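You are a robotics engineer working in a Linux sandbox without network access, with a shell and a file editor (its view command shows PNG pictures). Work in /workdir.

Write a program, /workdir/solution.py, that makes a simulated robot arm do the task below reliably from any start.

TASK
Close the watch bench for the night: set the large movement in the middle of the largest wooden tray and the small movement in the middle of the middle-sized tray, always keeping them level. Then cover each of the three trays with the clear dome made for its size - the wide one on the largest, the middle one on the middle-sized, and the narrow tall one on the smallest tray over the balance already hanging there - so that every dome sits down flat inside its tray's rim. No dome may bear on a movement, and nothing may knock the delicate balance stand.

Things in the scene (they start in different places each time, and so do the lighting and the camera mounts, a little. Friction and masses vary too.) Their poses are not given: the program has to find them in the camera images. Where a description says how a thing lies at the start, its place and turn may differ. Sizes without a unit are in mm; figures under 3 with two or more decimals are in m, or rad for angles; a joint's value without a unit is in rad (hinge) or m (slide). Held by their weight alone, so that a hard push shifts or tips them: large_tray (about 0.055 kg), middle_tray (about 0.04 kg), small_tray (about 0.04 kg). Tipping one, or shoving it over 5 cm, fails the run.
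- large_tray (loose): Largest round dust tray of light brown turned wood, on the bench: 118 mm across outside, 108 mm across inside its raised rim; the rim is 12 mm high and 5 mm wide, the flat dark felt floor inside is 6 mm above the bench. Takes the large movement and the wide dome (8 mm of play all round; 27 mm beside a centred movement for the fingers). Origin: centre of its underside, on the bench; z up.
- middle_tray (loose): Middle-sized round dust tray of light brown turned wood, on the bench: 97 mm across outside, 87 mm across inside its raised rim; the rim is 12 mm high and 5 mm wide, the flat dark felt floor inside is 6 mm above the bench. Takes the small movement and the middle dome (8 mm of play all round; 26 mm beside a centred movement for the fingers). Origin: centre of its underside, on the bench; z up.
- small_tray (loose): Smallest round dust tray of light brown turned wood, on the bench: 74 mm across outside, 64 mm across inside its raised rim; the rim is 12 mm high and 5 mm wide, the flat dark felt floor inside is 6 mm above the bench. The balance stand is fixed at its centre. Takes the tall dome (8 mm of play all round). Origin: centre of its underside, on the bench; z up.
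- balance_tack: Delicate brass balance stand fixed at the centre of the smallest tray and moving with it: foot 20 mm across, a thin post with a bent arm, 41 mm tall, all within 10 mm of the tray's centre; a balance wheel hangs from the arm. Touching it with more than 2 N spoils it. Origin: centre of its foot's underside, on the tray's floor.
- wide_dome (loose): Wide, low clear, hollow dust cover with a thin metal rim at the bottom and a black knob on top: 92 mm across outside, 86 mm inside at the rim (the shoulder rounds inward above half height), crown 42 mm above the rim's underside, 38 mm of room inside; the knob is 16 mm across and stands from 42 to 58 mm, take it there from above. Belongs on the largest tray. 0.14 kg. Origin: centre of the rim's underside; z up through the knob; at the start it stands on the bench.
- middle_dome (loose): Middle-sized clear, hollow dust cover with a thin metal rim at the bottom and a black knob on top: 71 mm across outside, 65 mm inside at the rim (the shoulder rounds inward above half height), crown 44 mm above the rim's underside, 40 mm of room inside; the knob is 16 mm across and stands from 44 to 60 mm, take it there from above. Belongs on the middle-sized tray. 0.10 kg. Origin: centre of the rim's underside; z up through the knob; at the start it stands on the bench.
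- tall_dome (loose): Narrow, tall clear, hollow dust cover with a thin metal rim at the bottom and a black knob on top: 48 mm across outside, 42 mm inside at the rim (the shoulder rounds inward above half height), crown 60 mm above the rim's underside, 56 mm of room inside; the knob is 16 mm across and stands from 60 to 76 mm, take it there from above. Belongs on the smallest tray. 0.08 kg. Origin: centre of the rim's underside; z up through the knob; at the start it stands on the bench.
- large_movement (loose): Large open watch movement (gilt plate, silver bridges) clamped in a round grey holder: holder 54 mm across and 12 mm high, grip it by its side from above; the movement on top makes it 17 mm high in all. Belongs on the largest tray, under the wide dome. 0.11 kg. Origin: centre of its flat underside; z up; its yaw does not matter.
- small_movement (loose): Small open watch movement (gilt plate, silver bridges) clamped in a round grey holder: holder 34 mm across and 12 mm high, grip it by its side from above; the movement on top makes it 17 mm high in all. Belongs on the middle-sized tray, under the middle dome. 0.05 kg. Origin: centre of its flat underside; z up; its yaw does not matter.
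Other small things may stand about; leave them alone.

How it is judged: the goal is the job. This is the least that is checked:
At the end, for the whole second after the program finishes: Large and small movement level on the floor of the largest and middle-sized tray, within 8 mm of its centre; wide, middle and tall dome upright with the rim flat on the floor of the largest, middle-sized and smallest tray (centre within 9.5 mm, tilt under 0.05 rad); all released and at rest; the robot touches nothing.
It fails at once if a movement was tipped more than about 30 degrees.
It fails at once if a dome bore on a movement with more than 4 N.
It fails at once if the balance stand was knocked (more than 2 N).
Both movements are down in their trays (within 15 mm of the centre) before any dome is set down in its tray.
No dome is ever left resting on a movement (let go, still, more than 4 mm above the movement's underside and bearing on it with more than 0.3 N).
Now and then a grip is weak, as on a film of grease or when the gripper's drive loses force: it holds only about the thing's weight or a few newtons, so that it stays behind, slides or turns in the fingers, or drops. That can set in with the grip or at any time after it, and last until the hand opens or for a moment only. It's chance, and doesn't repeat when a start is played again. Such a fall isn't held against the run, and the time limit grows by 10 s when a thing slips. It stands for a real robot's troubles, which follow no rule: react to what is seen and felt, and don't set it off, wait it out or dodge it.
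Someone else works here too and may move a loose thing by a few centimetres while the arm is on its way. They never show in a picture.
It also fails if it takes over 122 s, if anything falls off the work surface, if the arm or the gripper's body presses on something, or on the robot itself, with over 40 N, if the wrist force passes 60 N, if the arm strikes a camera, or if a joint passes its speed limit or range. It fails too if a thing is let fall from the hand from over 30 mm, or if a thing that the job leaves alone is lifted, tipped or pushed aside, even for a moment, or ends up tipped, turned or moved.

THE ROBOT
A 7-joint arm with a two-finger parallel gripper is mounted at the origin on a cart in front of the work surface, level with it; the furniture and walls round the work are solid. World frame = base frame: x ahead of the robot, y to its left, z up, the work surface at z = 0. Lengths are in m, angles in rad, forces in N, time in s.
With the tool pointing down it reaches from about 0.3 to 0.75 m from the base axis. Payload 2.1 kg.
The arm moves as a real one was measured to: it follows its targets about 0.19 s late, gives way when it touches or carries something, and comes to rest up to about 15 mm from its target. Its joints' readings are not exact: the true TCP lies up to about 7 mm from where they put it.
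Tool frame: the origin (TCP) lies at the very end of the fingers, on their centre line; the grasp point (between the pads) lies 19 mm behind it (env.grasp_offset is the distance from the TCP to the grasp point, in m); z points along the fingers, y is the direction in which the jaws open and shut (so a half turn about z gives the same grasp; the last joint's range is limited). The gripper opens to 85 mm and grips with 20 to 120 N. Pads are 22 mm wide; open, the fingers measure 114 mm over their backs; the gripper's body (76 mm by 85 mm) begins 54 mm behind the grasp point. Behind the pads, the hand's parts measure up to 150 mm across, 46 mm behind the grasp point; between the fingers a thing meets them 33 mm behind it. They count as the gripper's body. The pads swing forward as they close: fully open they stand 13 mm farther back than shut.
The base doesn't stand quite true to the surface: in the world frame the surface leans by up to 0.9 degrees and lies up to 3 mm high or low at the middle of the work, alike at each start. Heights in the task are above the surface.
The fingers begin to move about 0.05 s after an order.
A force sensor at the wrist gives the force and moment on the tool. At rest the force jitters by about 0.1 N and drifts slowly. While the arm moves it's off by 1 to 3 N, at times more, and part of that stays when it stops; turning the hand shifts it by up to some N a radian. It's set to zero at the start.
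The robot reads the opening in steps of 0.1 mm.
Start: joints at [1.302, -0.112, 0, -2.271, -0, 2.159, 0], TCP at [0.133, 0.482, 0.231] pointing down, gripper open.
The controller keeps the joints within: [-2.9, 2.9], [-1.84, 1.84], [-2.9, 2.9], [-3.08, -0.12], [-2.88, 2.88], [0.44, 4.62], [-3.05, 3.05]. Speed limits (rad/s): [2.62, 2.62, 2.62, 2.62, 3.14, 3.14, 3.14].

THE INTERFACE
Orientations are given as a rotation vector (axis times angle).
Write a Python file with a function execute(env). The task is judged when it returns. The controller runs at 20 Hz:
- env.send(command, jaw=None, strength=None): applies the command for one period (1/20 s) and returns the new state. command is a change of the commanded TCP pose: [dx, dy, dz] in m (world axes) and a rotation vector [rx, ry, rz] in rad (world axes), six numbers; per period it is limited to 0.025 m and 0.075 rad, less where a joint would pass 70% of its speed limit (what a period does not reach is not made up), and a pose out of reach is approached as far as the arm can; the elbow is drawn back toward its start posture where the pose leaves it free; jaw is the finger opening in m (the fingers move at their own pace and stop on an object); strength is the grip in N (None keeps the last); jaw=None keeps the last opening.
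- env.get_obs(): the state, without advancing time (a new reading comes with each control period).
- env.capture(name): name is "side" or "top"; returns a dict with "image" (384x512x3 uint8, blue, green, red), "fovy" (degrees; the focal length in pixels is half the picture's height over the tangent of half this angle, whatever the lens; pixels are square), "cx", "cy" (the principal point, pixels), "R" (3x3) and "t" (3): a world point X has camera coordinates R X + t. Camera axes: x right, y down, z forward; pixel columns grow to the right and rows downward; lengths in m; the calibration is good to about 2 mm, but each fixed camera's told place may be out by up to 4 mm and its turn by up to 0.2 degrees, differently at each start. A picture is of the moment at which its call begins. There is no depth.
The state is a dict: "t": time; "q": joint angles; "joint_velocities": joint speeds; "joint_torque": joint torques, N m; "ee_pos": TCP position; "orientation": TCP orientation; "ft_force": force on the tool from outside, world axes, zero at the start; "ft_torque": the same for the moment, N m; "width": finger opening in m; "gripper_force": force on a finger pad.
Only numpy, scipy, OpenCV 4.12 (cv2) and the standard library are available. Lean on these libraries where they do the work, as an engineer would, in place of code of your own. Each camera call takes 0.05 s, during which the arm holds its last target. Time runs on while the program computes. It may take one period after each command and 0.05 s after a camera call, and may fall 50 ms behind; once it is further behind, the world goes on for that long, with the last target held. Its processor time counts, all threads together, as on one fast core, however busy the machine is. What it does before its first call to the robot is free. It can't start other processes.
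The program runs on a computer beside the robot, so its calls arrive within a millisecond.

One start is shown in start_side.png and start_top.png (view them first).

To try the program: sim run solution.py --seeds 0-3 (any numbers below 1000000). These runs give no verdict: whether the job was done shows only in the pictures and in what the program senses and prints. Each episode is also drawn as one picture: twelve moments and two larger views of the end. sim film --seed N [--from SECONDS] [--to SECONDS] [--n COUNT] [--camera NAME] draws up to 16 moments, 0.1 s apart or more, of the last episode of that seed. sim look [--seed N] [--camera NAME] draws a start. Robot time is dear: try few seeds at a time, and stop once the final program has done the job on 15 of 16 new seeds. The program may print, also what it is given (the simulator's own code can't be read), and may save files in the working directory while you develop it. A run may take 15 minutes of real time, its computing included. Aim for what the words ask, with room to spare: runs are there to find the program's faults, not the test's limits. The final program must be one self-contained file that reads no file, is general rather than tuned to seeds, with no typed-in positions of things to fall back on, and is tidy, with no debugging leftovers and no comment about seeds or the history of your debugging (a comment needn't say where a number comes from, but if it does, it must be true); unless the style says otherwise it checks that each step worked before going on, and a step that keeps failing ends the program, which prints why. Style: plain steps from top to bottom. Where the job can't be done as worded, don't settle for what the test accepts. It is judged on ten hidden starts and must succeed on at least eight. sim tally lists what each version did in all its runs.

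View /workdir/start_side.png

View /workdir/start_top.png

```bash
cd /workdir; ls -la; sim --help; sim run --help; sim look --help; sim film --help; nproc; python3 -c "import cv2,scipy,numpy;print(cv2.__version__,scipy.__version__,numpy.__version__)"
```

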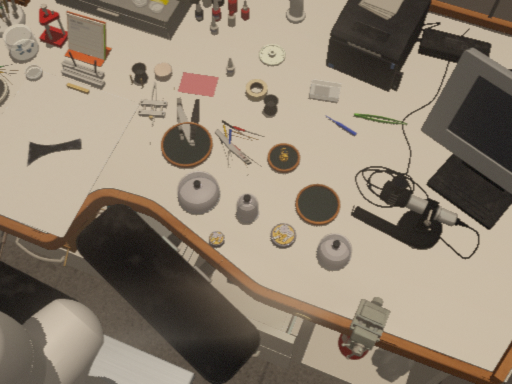

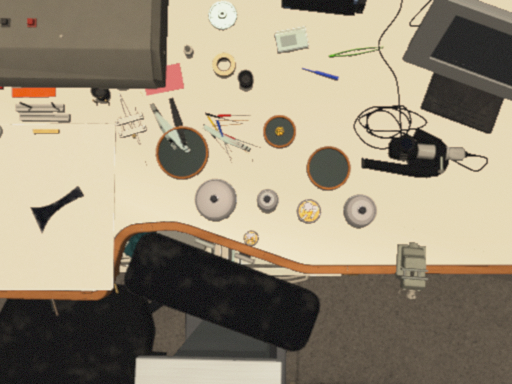

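```text
total 592
drwxr-xr-x  3 agent agent   4096 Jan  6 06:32 .
drwxr-xr-x 23 root  root    4096 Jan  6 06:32 ..
drwxr-xr-x  2 agent agent   4096 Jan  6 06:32 pics
-rw-r--r--  1 agent agent 293292 Jan  1  1970 start_side.png
-rw-r--r--  1 agent agent 297160 Jan  1  1970 start_top.png
usage: sim [-h] {run,look,film,tally} ...

positional arguments:
  {run,look,film,tally}

options:
  -h, --help            show this help message and exit
usage: sim run [-h] [--seeds SEEDS] [--film] program

positional arguments:
  program

options:
  -h, --help     show this help message and exit
  --seeds SEEDS
  --film
usage: sim look [-h] [--seed SEED] [--camera CAMERA]

options:
  -h, --help       show this help message and exit
  --seed SEED
  --camera CAMERA
usage: sim film [-h] [--seed SEED] [--from START] [--to STOP] [--n N]
                [--camera CAMERA]

options:
  -h, --help       show this help message and exit
  --seed SEED
  --from START
  --to STOP
  --n N
  --camera CAMERA
4
4.12.0 1.16.1 2.3.5
```

```bash
cd /workdir; ls pics; sim look --seed 1; sim look --seed 2 --camera top; sim tally; ls -la . pics
```

```text
picture: /workdir/pics/look_1.png
picture: /workdir/pics/look_2.png
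no runs yet
.:
total 592
drwxr-xr-x  3 agent agent   4096 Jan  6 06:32 .
drwxr-xr-x 23 root  root    4096 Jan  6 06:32 ..
drwxr-xr-x  2 agent agent   4096 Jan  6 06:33 pics
-rw-r--r--  1 agent agent 293292 Jan  1  1970 start_side.png
-rw-r--r--  1 agent agent 297160 Jan  1  1970 start_top.png

pics:
total 604
drwxr-xr-x 2 agent agent   4096 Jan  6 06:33 .
drwxr-xr-x 3 agent agent   4096 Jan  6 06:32 ..
-rw-r--r-- 1 agent agent 305272 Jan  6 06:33 look_1.png
-rw-r--r-- 1 agent agent 299161 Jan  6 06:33 look_2.png
```

View /workdir/pics/look_1.png

View /workdir/pics/look_2.png

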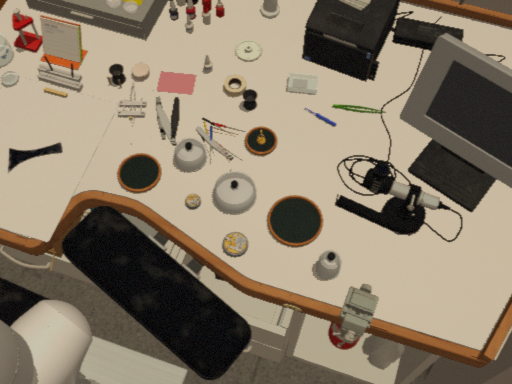

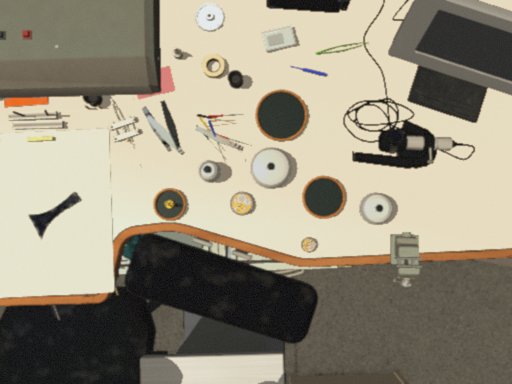

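```bash
cd /workdir; mkdir -p data; cat > probe.py <<'E'
import pickle, os, numpy as np
def execute(env):
    d={'obs':env.get_obs(),'top':env.capture('top'),'side':env.capture('side'),'top2':env.capture('top')}
    n=len(os.listdir('/workdir/data'))
    pickle.dump(d,open('/workdir/data/s%d_%d.pkl'%(n,os.getpid()),'wb'))
    np.set_printoptions(precision=4,suppress=True)
    print(n,d['obs'],env.grasp_offset)
    for c in('top','side'):
        k=d[c];print(c,{a:k[a] for a in k if a!='image'},-k['R'].T@k['t'])
E
time sim run probe.py --seeds 0-1; ls data pics
```

```text
seed 0: ran (1.45 s)
  peaks (forces smoothed over 0.04 s; joint_speed as a share of its limit): {'wrist_N': 0.03, 'joint_speed': 0.0}
  printed:
    1 {'t': 0.0, 'q': array([ 1.302 , -0.1117, -0.0002, -2.2703, -0.    ,  2.1591,  0.    ]), 'joint_velocities': array([-0.002 , -0.0008, -0.0019, -0.    ,  0.0008,  0.0032,  0.0003]), 'joint_torque': array([ -0.1518, -26.7666,  -0.1794,  22.6937,   0.6537,   2.3575,
             0.0406]), 'ee_pos': array([0.1329, 0.4822, 0.2316]), 'orientation': array([-2.4989, -1.9033, -0.0007]), 'ft_force': array([0., 0., 0.]), 'ft_torque': array([-0.0021, -0.0013, -0.0031]), 'gripper_force': 0.0, 'width': 0.085375} 0.0187
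    top {'fovy': 35.04669426791059, 'cx': 266.63415831775393, 'cy': 181.46704769782045, 'R': array([[ 0.0041, -1.    , -0.0073],
           [-0.9978, -0.0036, -0.0657],
           [ 0.0656,  0.0076, -0.9978]]), 't': array([-0.1225,  0.5517,  1.3169])} [ 0.4646 -0.1305  1.3494]
    side {'fovy': 33.99816488288004, 'cx': 251.21015474242355, 'cy': 193.47564426420806, 'R': array([[ 0.3259, -0.9452, -0.0208],
           [-0.8315, -0.2761, -0.482 ],
           [ 0.4498,  0.1743, -0.8759]]), 't': array([-0.3144,  0.4199,  1.1353])} [-0.0591 -0.3792  1.1903]
seed 1: ran (1.45 s)
  peaks (forces smoothed over 0.04 s; joint_speed as a share of its limit): {'wrist_N': 0.03, 'joint_speed': 0.0}
  printed:
    0 {'t': 0.0, 'q': array([ 1.302 , -0.1117, -0.0002, -2.2703,  0.    ,  2.1592, -0.    ]), 'joint_velocities': array([-0.0017, -0.    ,  0.0021,  0.0018,  0.0011,  0.0016,  0.0009]), 'joint_torque': array([ -0.1433, -26.7029,  -0.1488,  22.7695,   0.7104,   2.382 ,
             0.0396]), 'ee_pos': array([0.1329, 0.4822, 0.2316]), 'orientation': array([-2.4989, -1.9033, -0.0007]), 'ft_force': array([0., 0., 0.]), 'ft_torque': array([ 0.003 , -0.007 ,  0.0021]), 'gripper_force': 0.0, 'width': 0.085375} 0.0187
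    top {'fovy': 35.04669426791059, 'cx': 266.63415831775393, 'cy': 181.46704769782045, 'R': array([[-0.0194, -0.9998, -0.002 ],
           [-0.999 ,  0.0194, -0.0409],
           [ 0.0409,  0.0012, -0.9992]]), 't': array([-0.1302,  0.5241,  1.3263])} [ 0.4668 -0.1419  1.3464]
    side {'fovy': 33.99816488288004, 'cx': 251.21015474242355, 'cy': 193.47564426420806, 'R': array([[ 0.3278, -0.9446, -0.0131],
           [-0.8417, -0.2858, -0.4582],
           [ 0.4291,  0.1612, -0.8887]]), 't': array([-0.324 ,  0.414 ,  1.1565])} [-0.0415 -0.3742  1.2133]
2 run
data:
s0_930.pkl
s1_929.pkl

pics:
look_1.png
look_2.png

real	0m20.140s
user	0m0.028s
sys	0m0.012s
```

```bash
cd /workdir; cat > probe.py <<'E'
import pickle, os, numpy as np
def execute(env):
    d={'obs':env.get_obs(),'top':env.capture('top'),'side':env.capture('side'),'top2':env.capture('top')}
    tag='%06d'%(int(abs(d['top']['t'][0])*1e6)%1000000)
    pickle.dump(d,open('/workdir/data/t%s.pkl'%tag,'wb'))
    print(tag)
E
mv data/s0_930.pkl data/seed1.pkl; mv data/s1_929.pkl data/seed0.pkl
sim run probe.py --seeds 2-19 > p.log; python3 - <<'E'
import re,os
t=open('p.log').read()
for s,tag in re.findall(r'seed (\d+):.*?printed:\s+(\d+)',t,re.S): os.rename(f'data/t{tag}.pkl',f'data/seed{s}.pkl')
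import pickle,cv2,numpy as np
for c,(x0,x1,y0,y1) in(('top',(100,420,70,280)),('side',(100,420,90,300))):
  for h in range(2):
    ims=[pickle.load(open(f'data/seed{s}.pkl','rb'))[c]['image'][y0:y1,x0:x1] for s in range(h*9,h*9+9)]
    m=np.vstack([np.hstack(ims[i*3:i*3+3]) for i in range(3)])
    cv2.imwrite(f'pics/m_{c}{h}.png',cv2.resize(m,None,fx=2,fy=2,interpolation=cv2.INTER_CUBIC))
E
ls data pics
```

View /workdir/pics/m_top0.png

View /workdir/pics/m_side0.png

View /workdir/pics/m_top1.png

```text
data:
seed0.pkl
seed1.pkl
seed10.pkl
seed11.pkl
seed12.pkl
seed13.pkl
seed14.pkl
seed15.pkl
seed16.pkl
seed17.pkl
seed18.pkl
seed19.pkl
seed2.pkl
seed3.pkl
seed4.pkl
seed5.pkl
seed6.pkl
seed7.pkl
seed8.pkl
seed9.pkl

pics:
look_1.png
look_2.png
m_side0.png
m_side1.png
m_top0.png
m_top1.png
```

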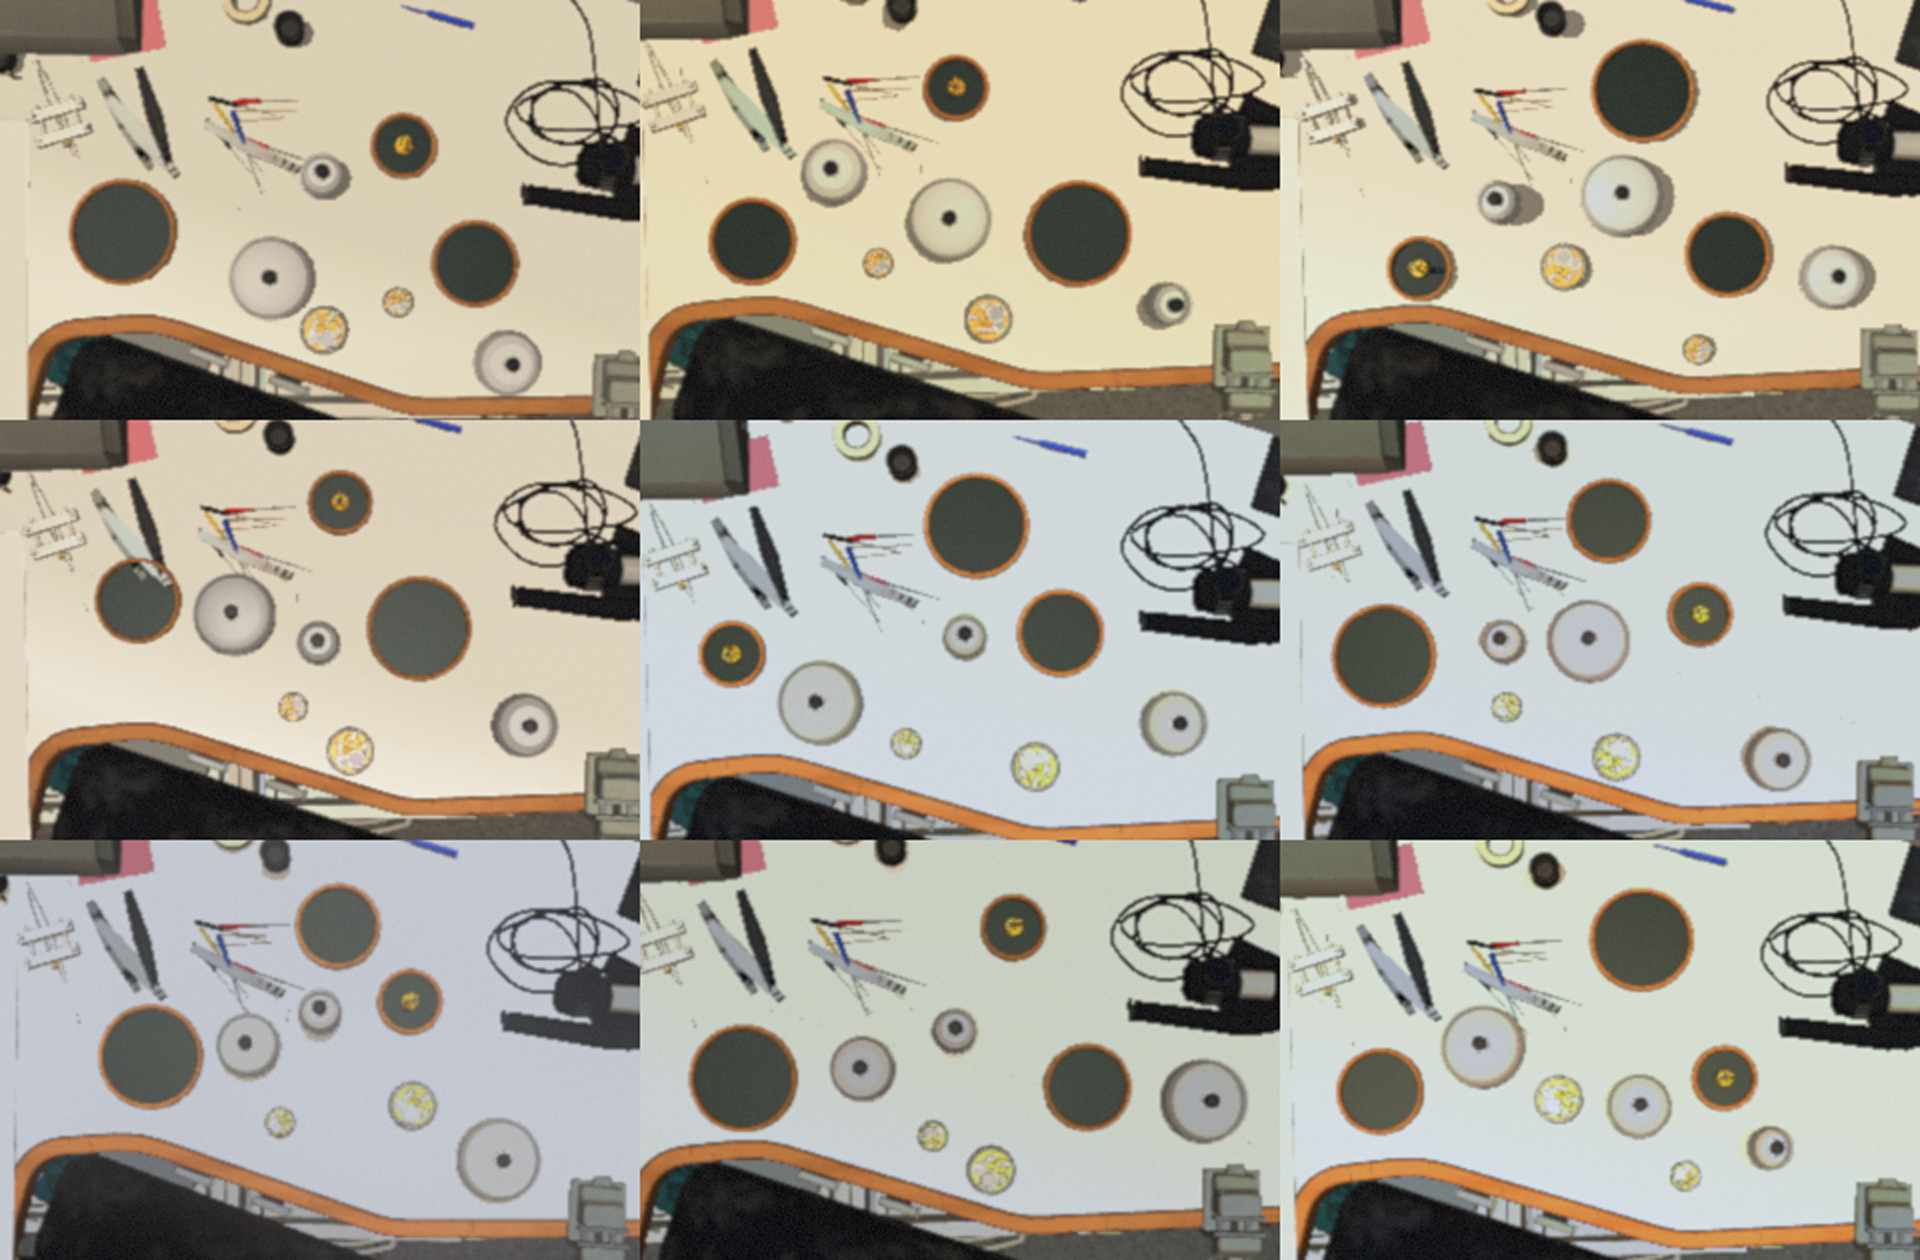

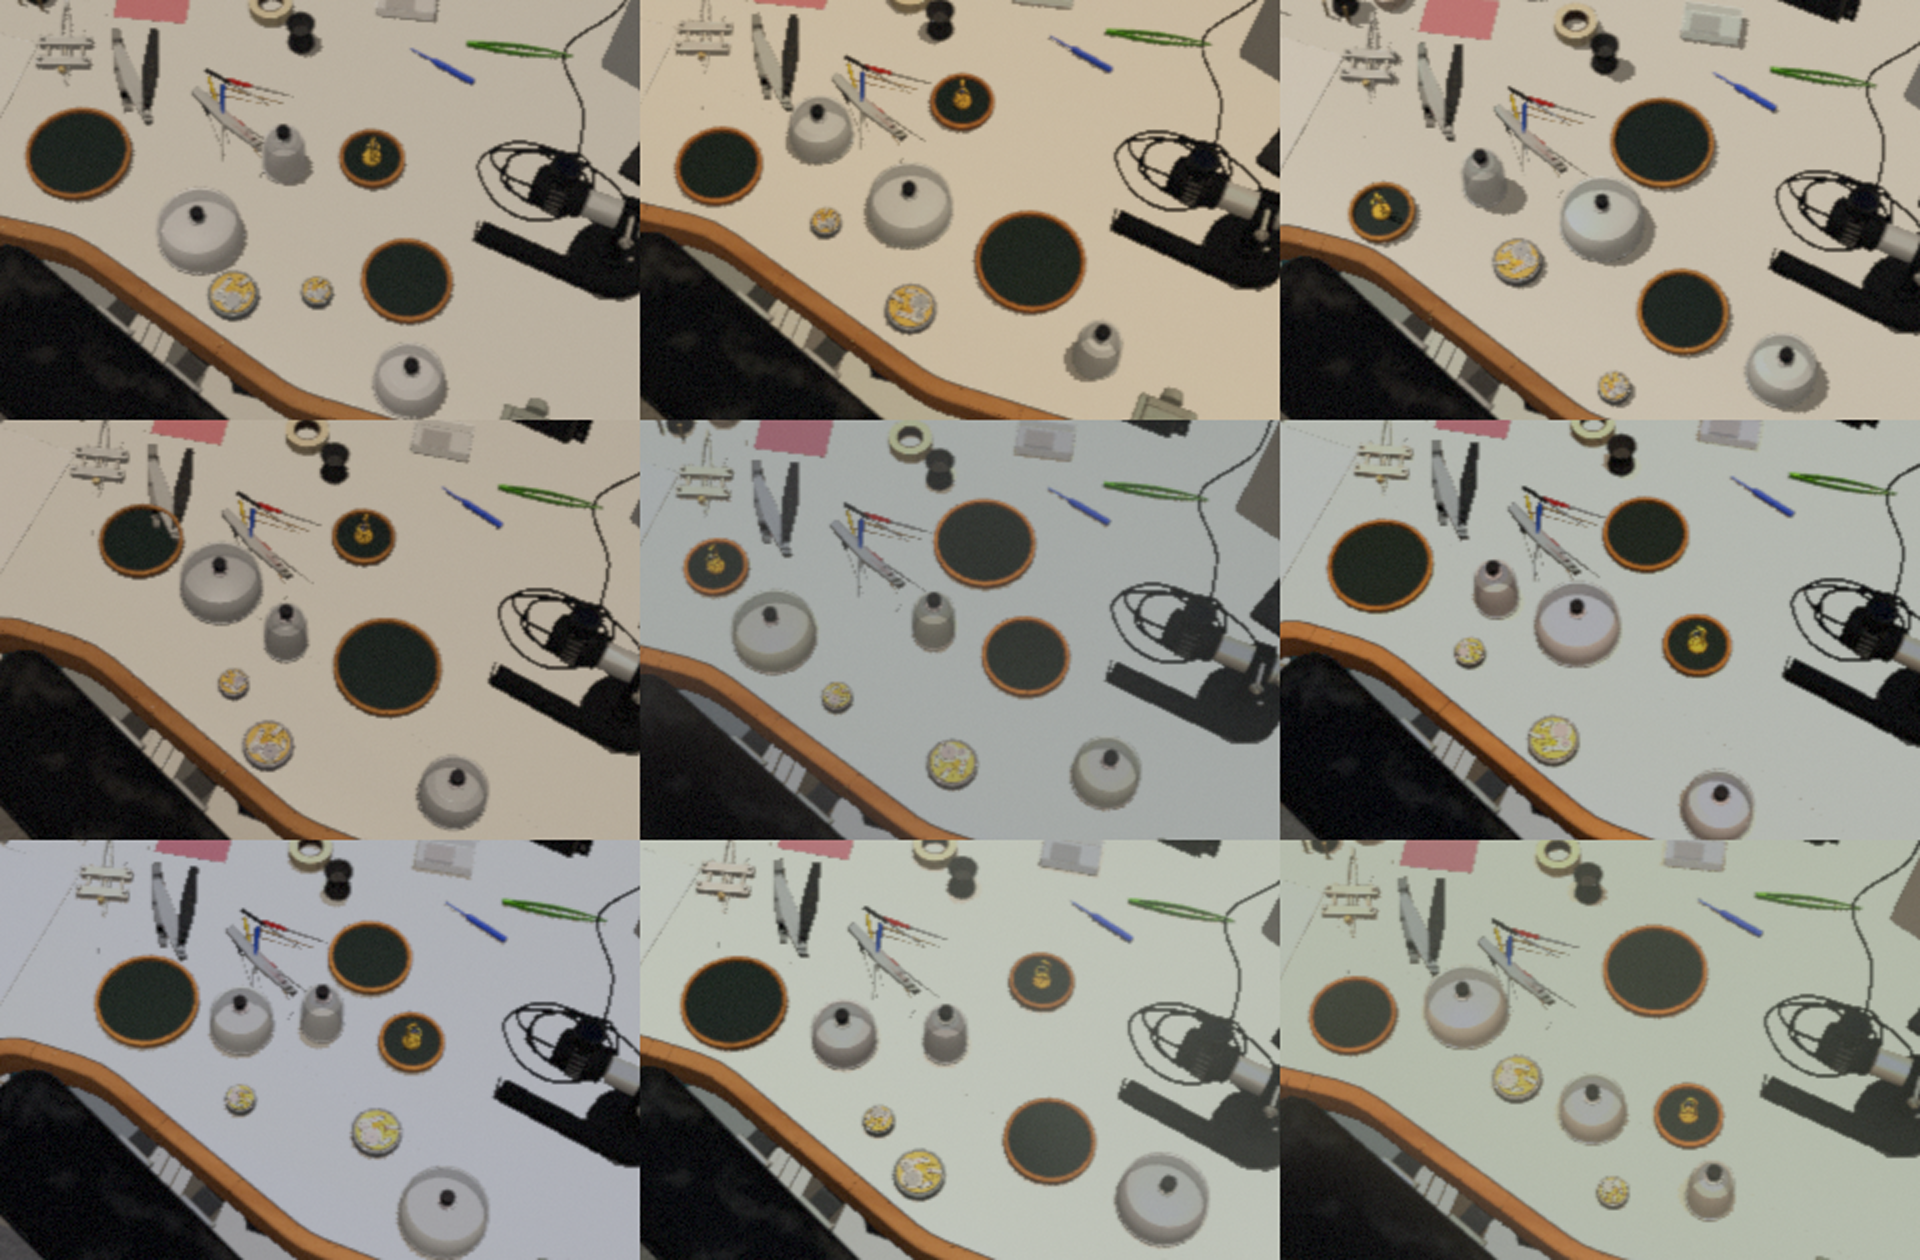

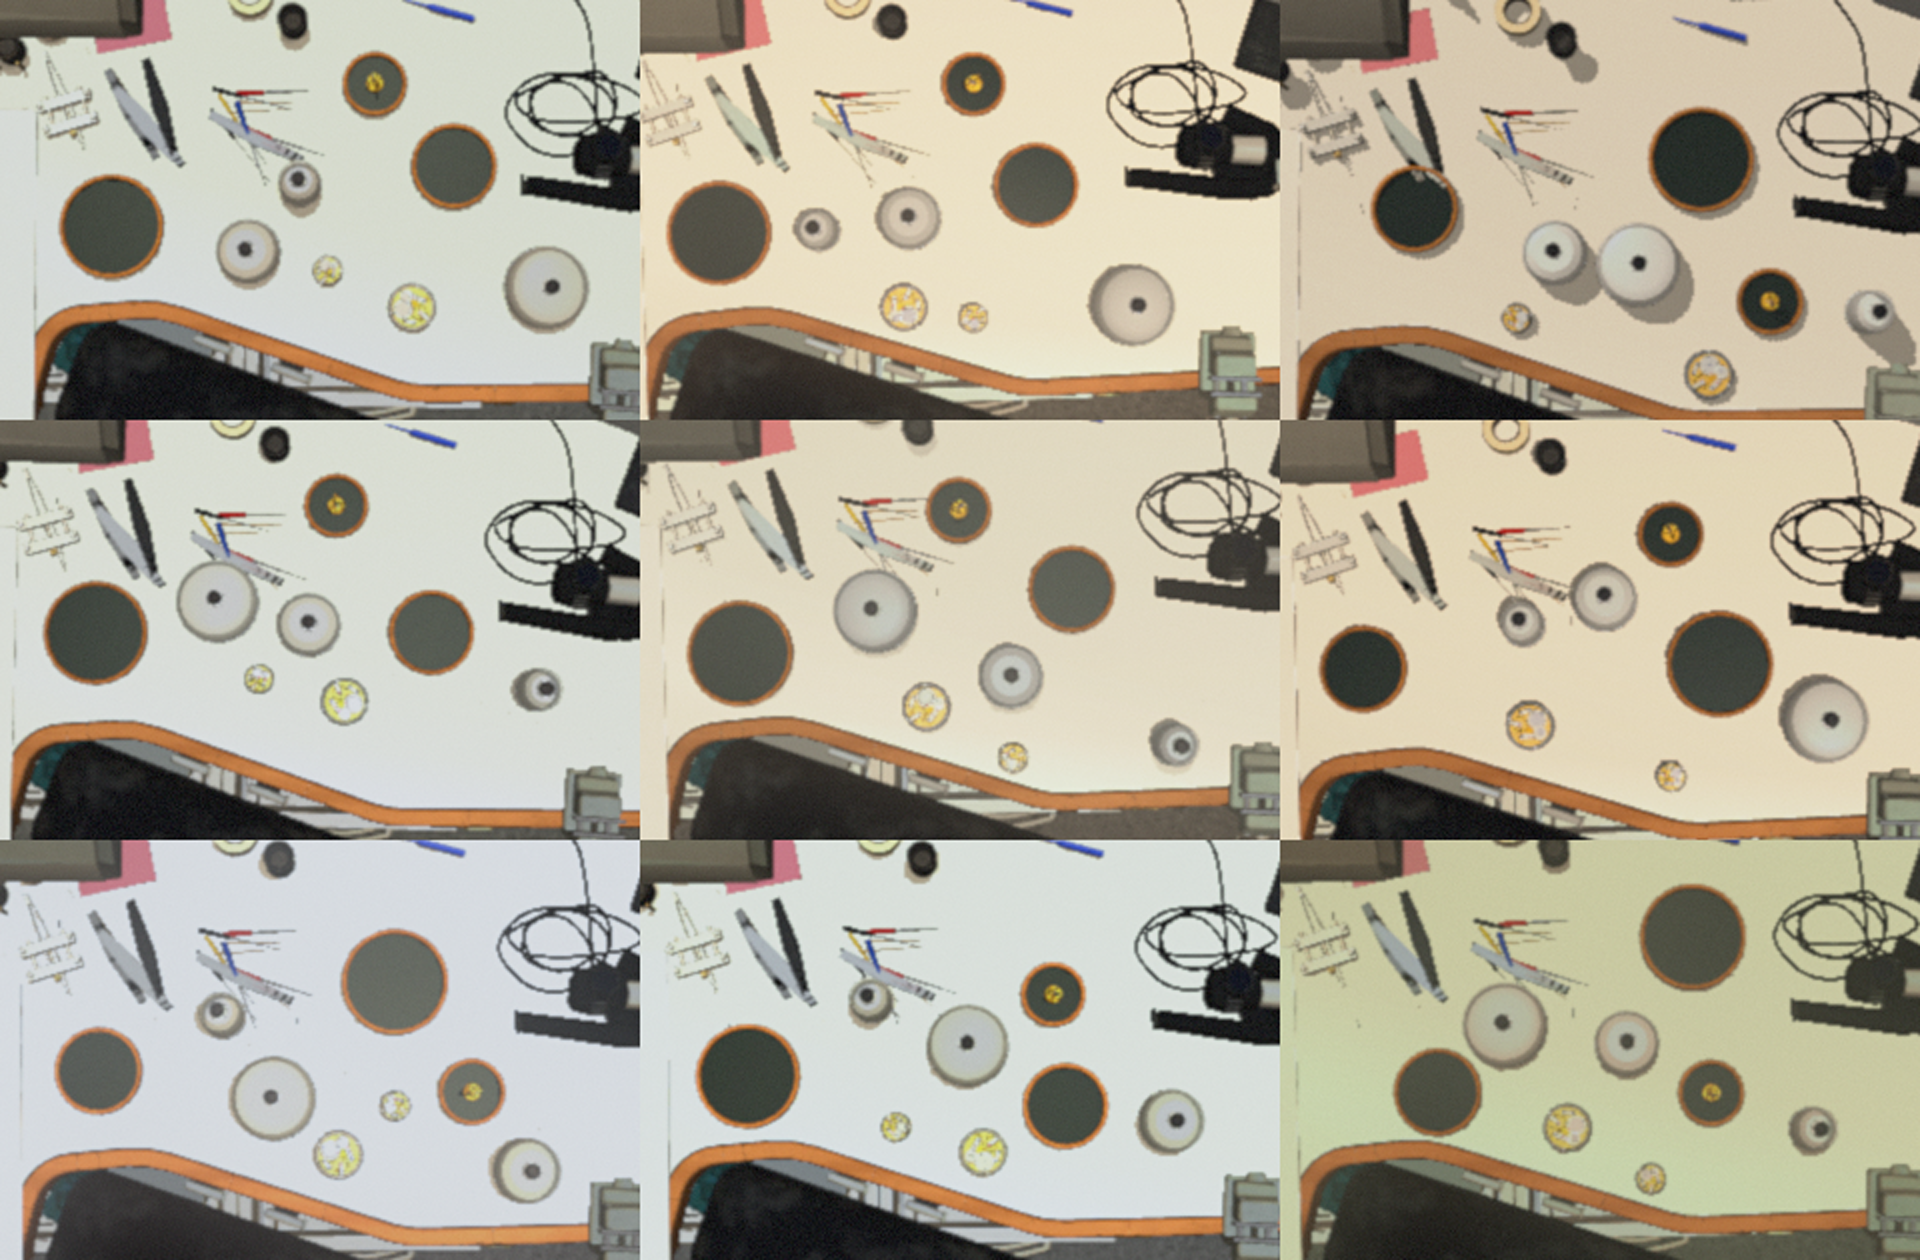

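```bash
cd /workdir; cat > util.py <<'E'
import pickle,cv2,numpy as np
def load(s): return pickle.load(open(f'data/seed{s}.pkl','rb'))
def K(c):
    f=192/np.tan(np.radians(c['fovy'])/2); return np.array([[f,0,c['cx']],[0,f,c['cy']],[0,0,1]])
def proj(c,X):
    p=(np.asarray(X)@c['R'].T+c['t'])@K(c).T; return p[...,:2]/p[...,2:]
def rect(c,z,x0=.28,x1=.75,y0=-.48,y1=.25,res=.0005):
    X,Y=np.meshgrid(np.arange(x1,x0,-res),np.arange(y1,y0,-res),indexing='ij')
    p=proj(c,np.stack([X,Y,X*0+z],-1)).astype(np.float32)
    return cv2.remap(c['image'],p[...,0],p[...,1],cv2.INTER_CUBIC)
E
python3 - <<'E'
from util import *
d=load(11)
cv2.imwrite('pics/r.png',np.vstack([rect(d['top'],.012),rect(d['side'],.012)]))
print((d['top']['image'].astype(float)-d['top2']['image']).std())
for s in range(20):
    d=load(s);print(s,[(round(d[c]['fovy'],2),round(d[c]['cx'],1),(-d[c]['R'].T@d[c]['t']).round(3)) for c in('top','side')])
E
```

View /workdir/pics/r.png

```text
2.9250704704449526
0 [(35.05, 266.6, array([ 0.465, -0.131,  1.349])), (34.0, 251.2, array([-0.059, -0.379,  1.19 ]))]
1 [(35.05, 266.6, array([ 0.467, -0.142,  1.346])), (34.0, 251.2, array([-0.042, -0.374,  1.213]))]
2 [(35.05, 266.6, array([ 0.451, -0.149,  1.373])), (34.0, 251.2, array([-0.037, -0.38 ,  1.208]))]
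3 [(35.05, 266.6, array([ 0.467, -0.149,  1.368])), (34.0, 251.2, array([-0.059, -0.384,  1.204]))]
4 [(35.05, 266.6, array([ 0.469, -0.143,  1.344])), (34.0, 251.2, array([-0.052, -0.372,  1.214]))]
5 [(35.05, 266.6, array([ 0.442, -0.143,  1.373])), (34.0, 251.2, array([-0.03 , -0.384,  1.198]))]
6 [(35.05, 266.6, array([ 0.451, -0.162,  1.373])), (34.0, 251.2, array([-0.055, -0.386,  1.213]))]
7 [(35.05, 266.6, array([ 0.469, -0.132,  1.343])), (34.0, 251.2, array([-0.057, -0.399,  1.183]))]
8 [(35.05, 266.6, array([ 0.441, -0.136,  1.363])), (34.0, 251.2, array([-0.03 , -0.37 ,  1.206]))]
9 [(35.05, 266.6, array([ 0.439, -0.149,  1.369])), (34.0, 251.2, array([-0.04 , -0.4  ,  1.198]))]
10 [(35.05, 266.6, array([ 0.455, -0.146,  1.376])), (34.0, 251.2, array([-0.044, -0.361,  1.189]))]
11 [(35.05, 266.6, array([ 0.444, -0.144,  1.343])), (34.0, 251.2, array([-0.055, -0.382,  1.193]))]
12 [(35.05, 266.6, array([ 0.448, -0.151,  1.376])), (34.0, 251.2, array([-0.035, -0.392,  1.208]))]
13 [(35.05, 266.6, array([ 0.466, -0.158,  1.351])), (34.0, 251.2, array([-0.032, -0.397,  1.193]))]
14 [(35.05, 266.6, array([ 0.442, -0.149,  1.343])), (34.0, 251.2, array([-0.026, -0.365,  1.194]))]
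15 [(35.05, 266.6, array([ 0.445, -0.158,  1.342])), (34.0, 251.2, array([-0.026, -0.397,  1.207]))]
16 [(35.05, 266.6, array([ 0.441, -0.148,  1.374])), (34.0, 251.2, array([-0.025, -0.387,  1.207]))]
17 [(35.05, 266.6, array([ 0.464, -0.136,  1.342])), (34.0, 251.2, array([-0.048, -0.399,  1.208]))]
18 [(35.05, 266.6, array([ 0.436, -0.155,  1.37 ])), (34.0, 251.2, array([-0.053, -0.383,  1.223]))]
19 [(35.05, 266.6, array([ 0.446, -0.153,  1.372])), (34.0, 251.2, array([-0.052, -0.365,  1.193]))]
```

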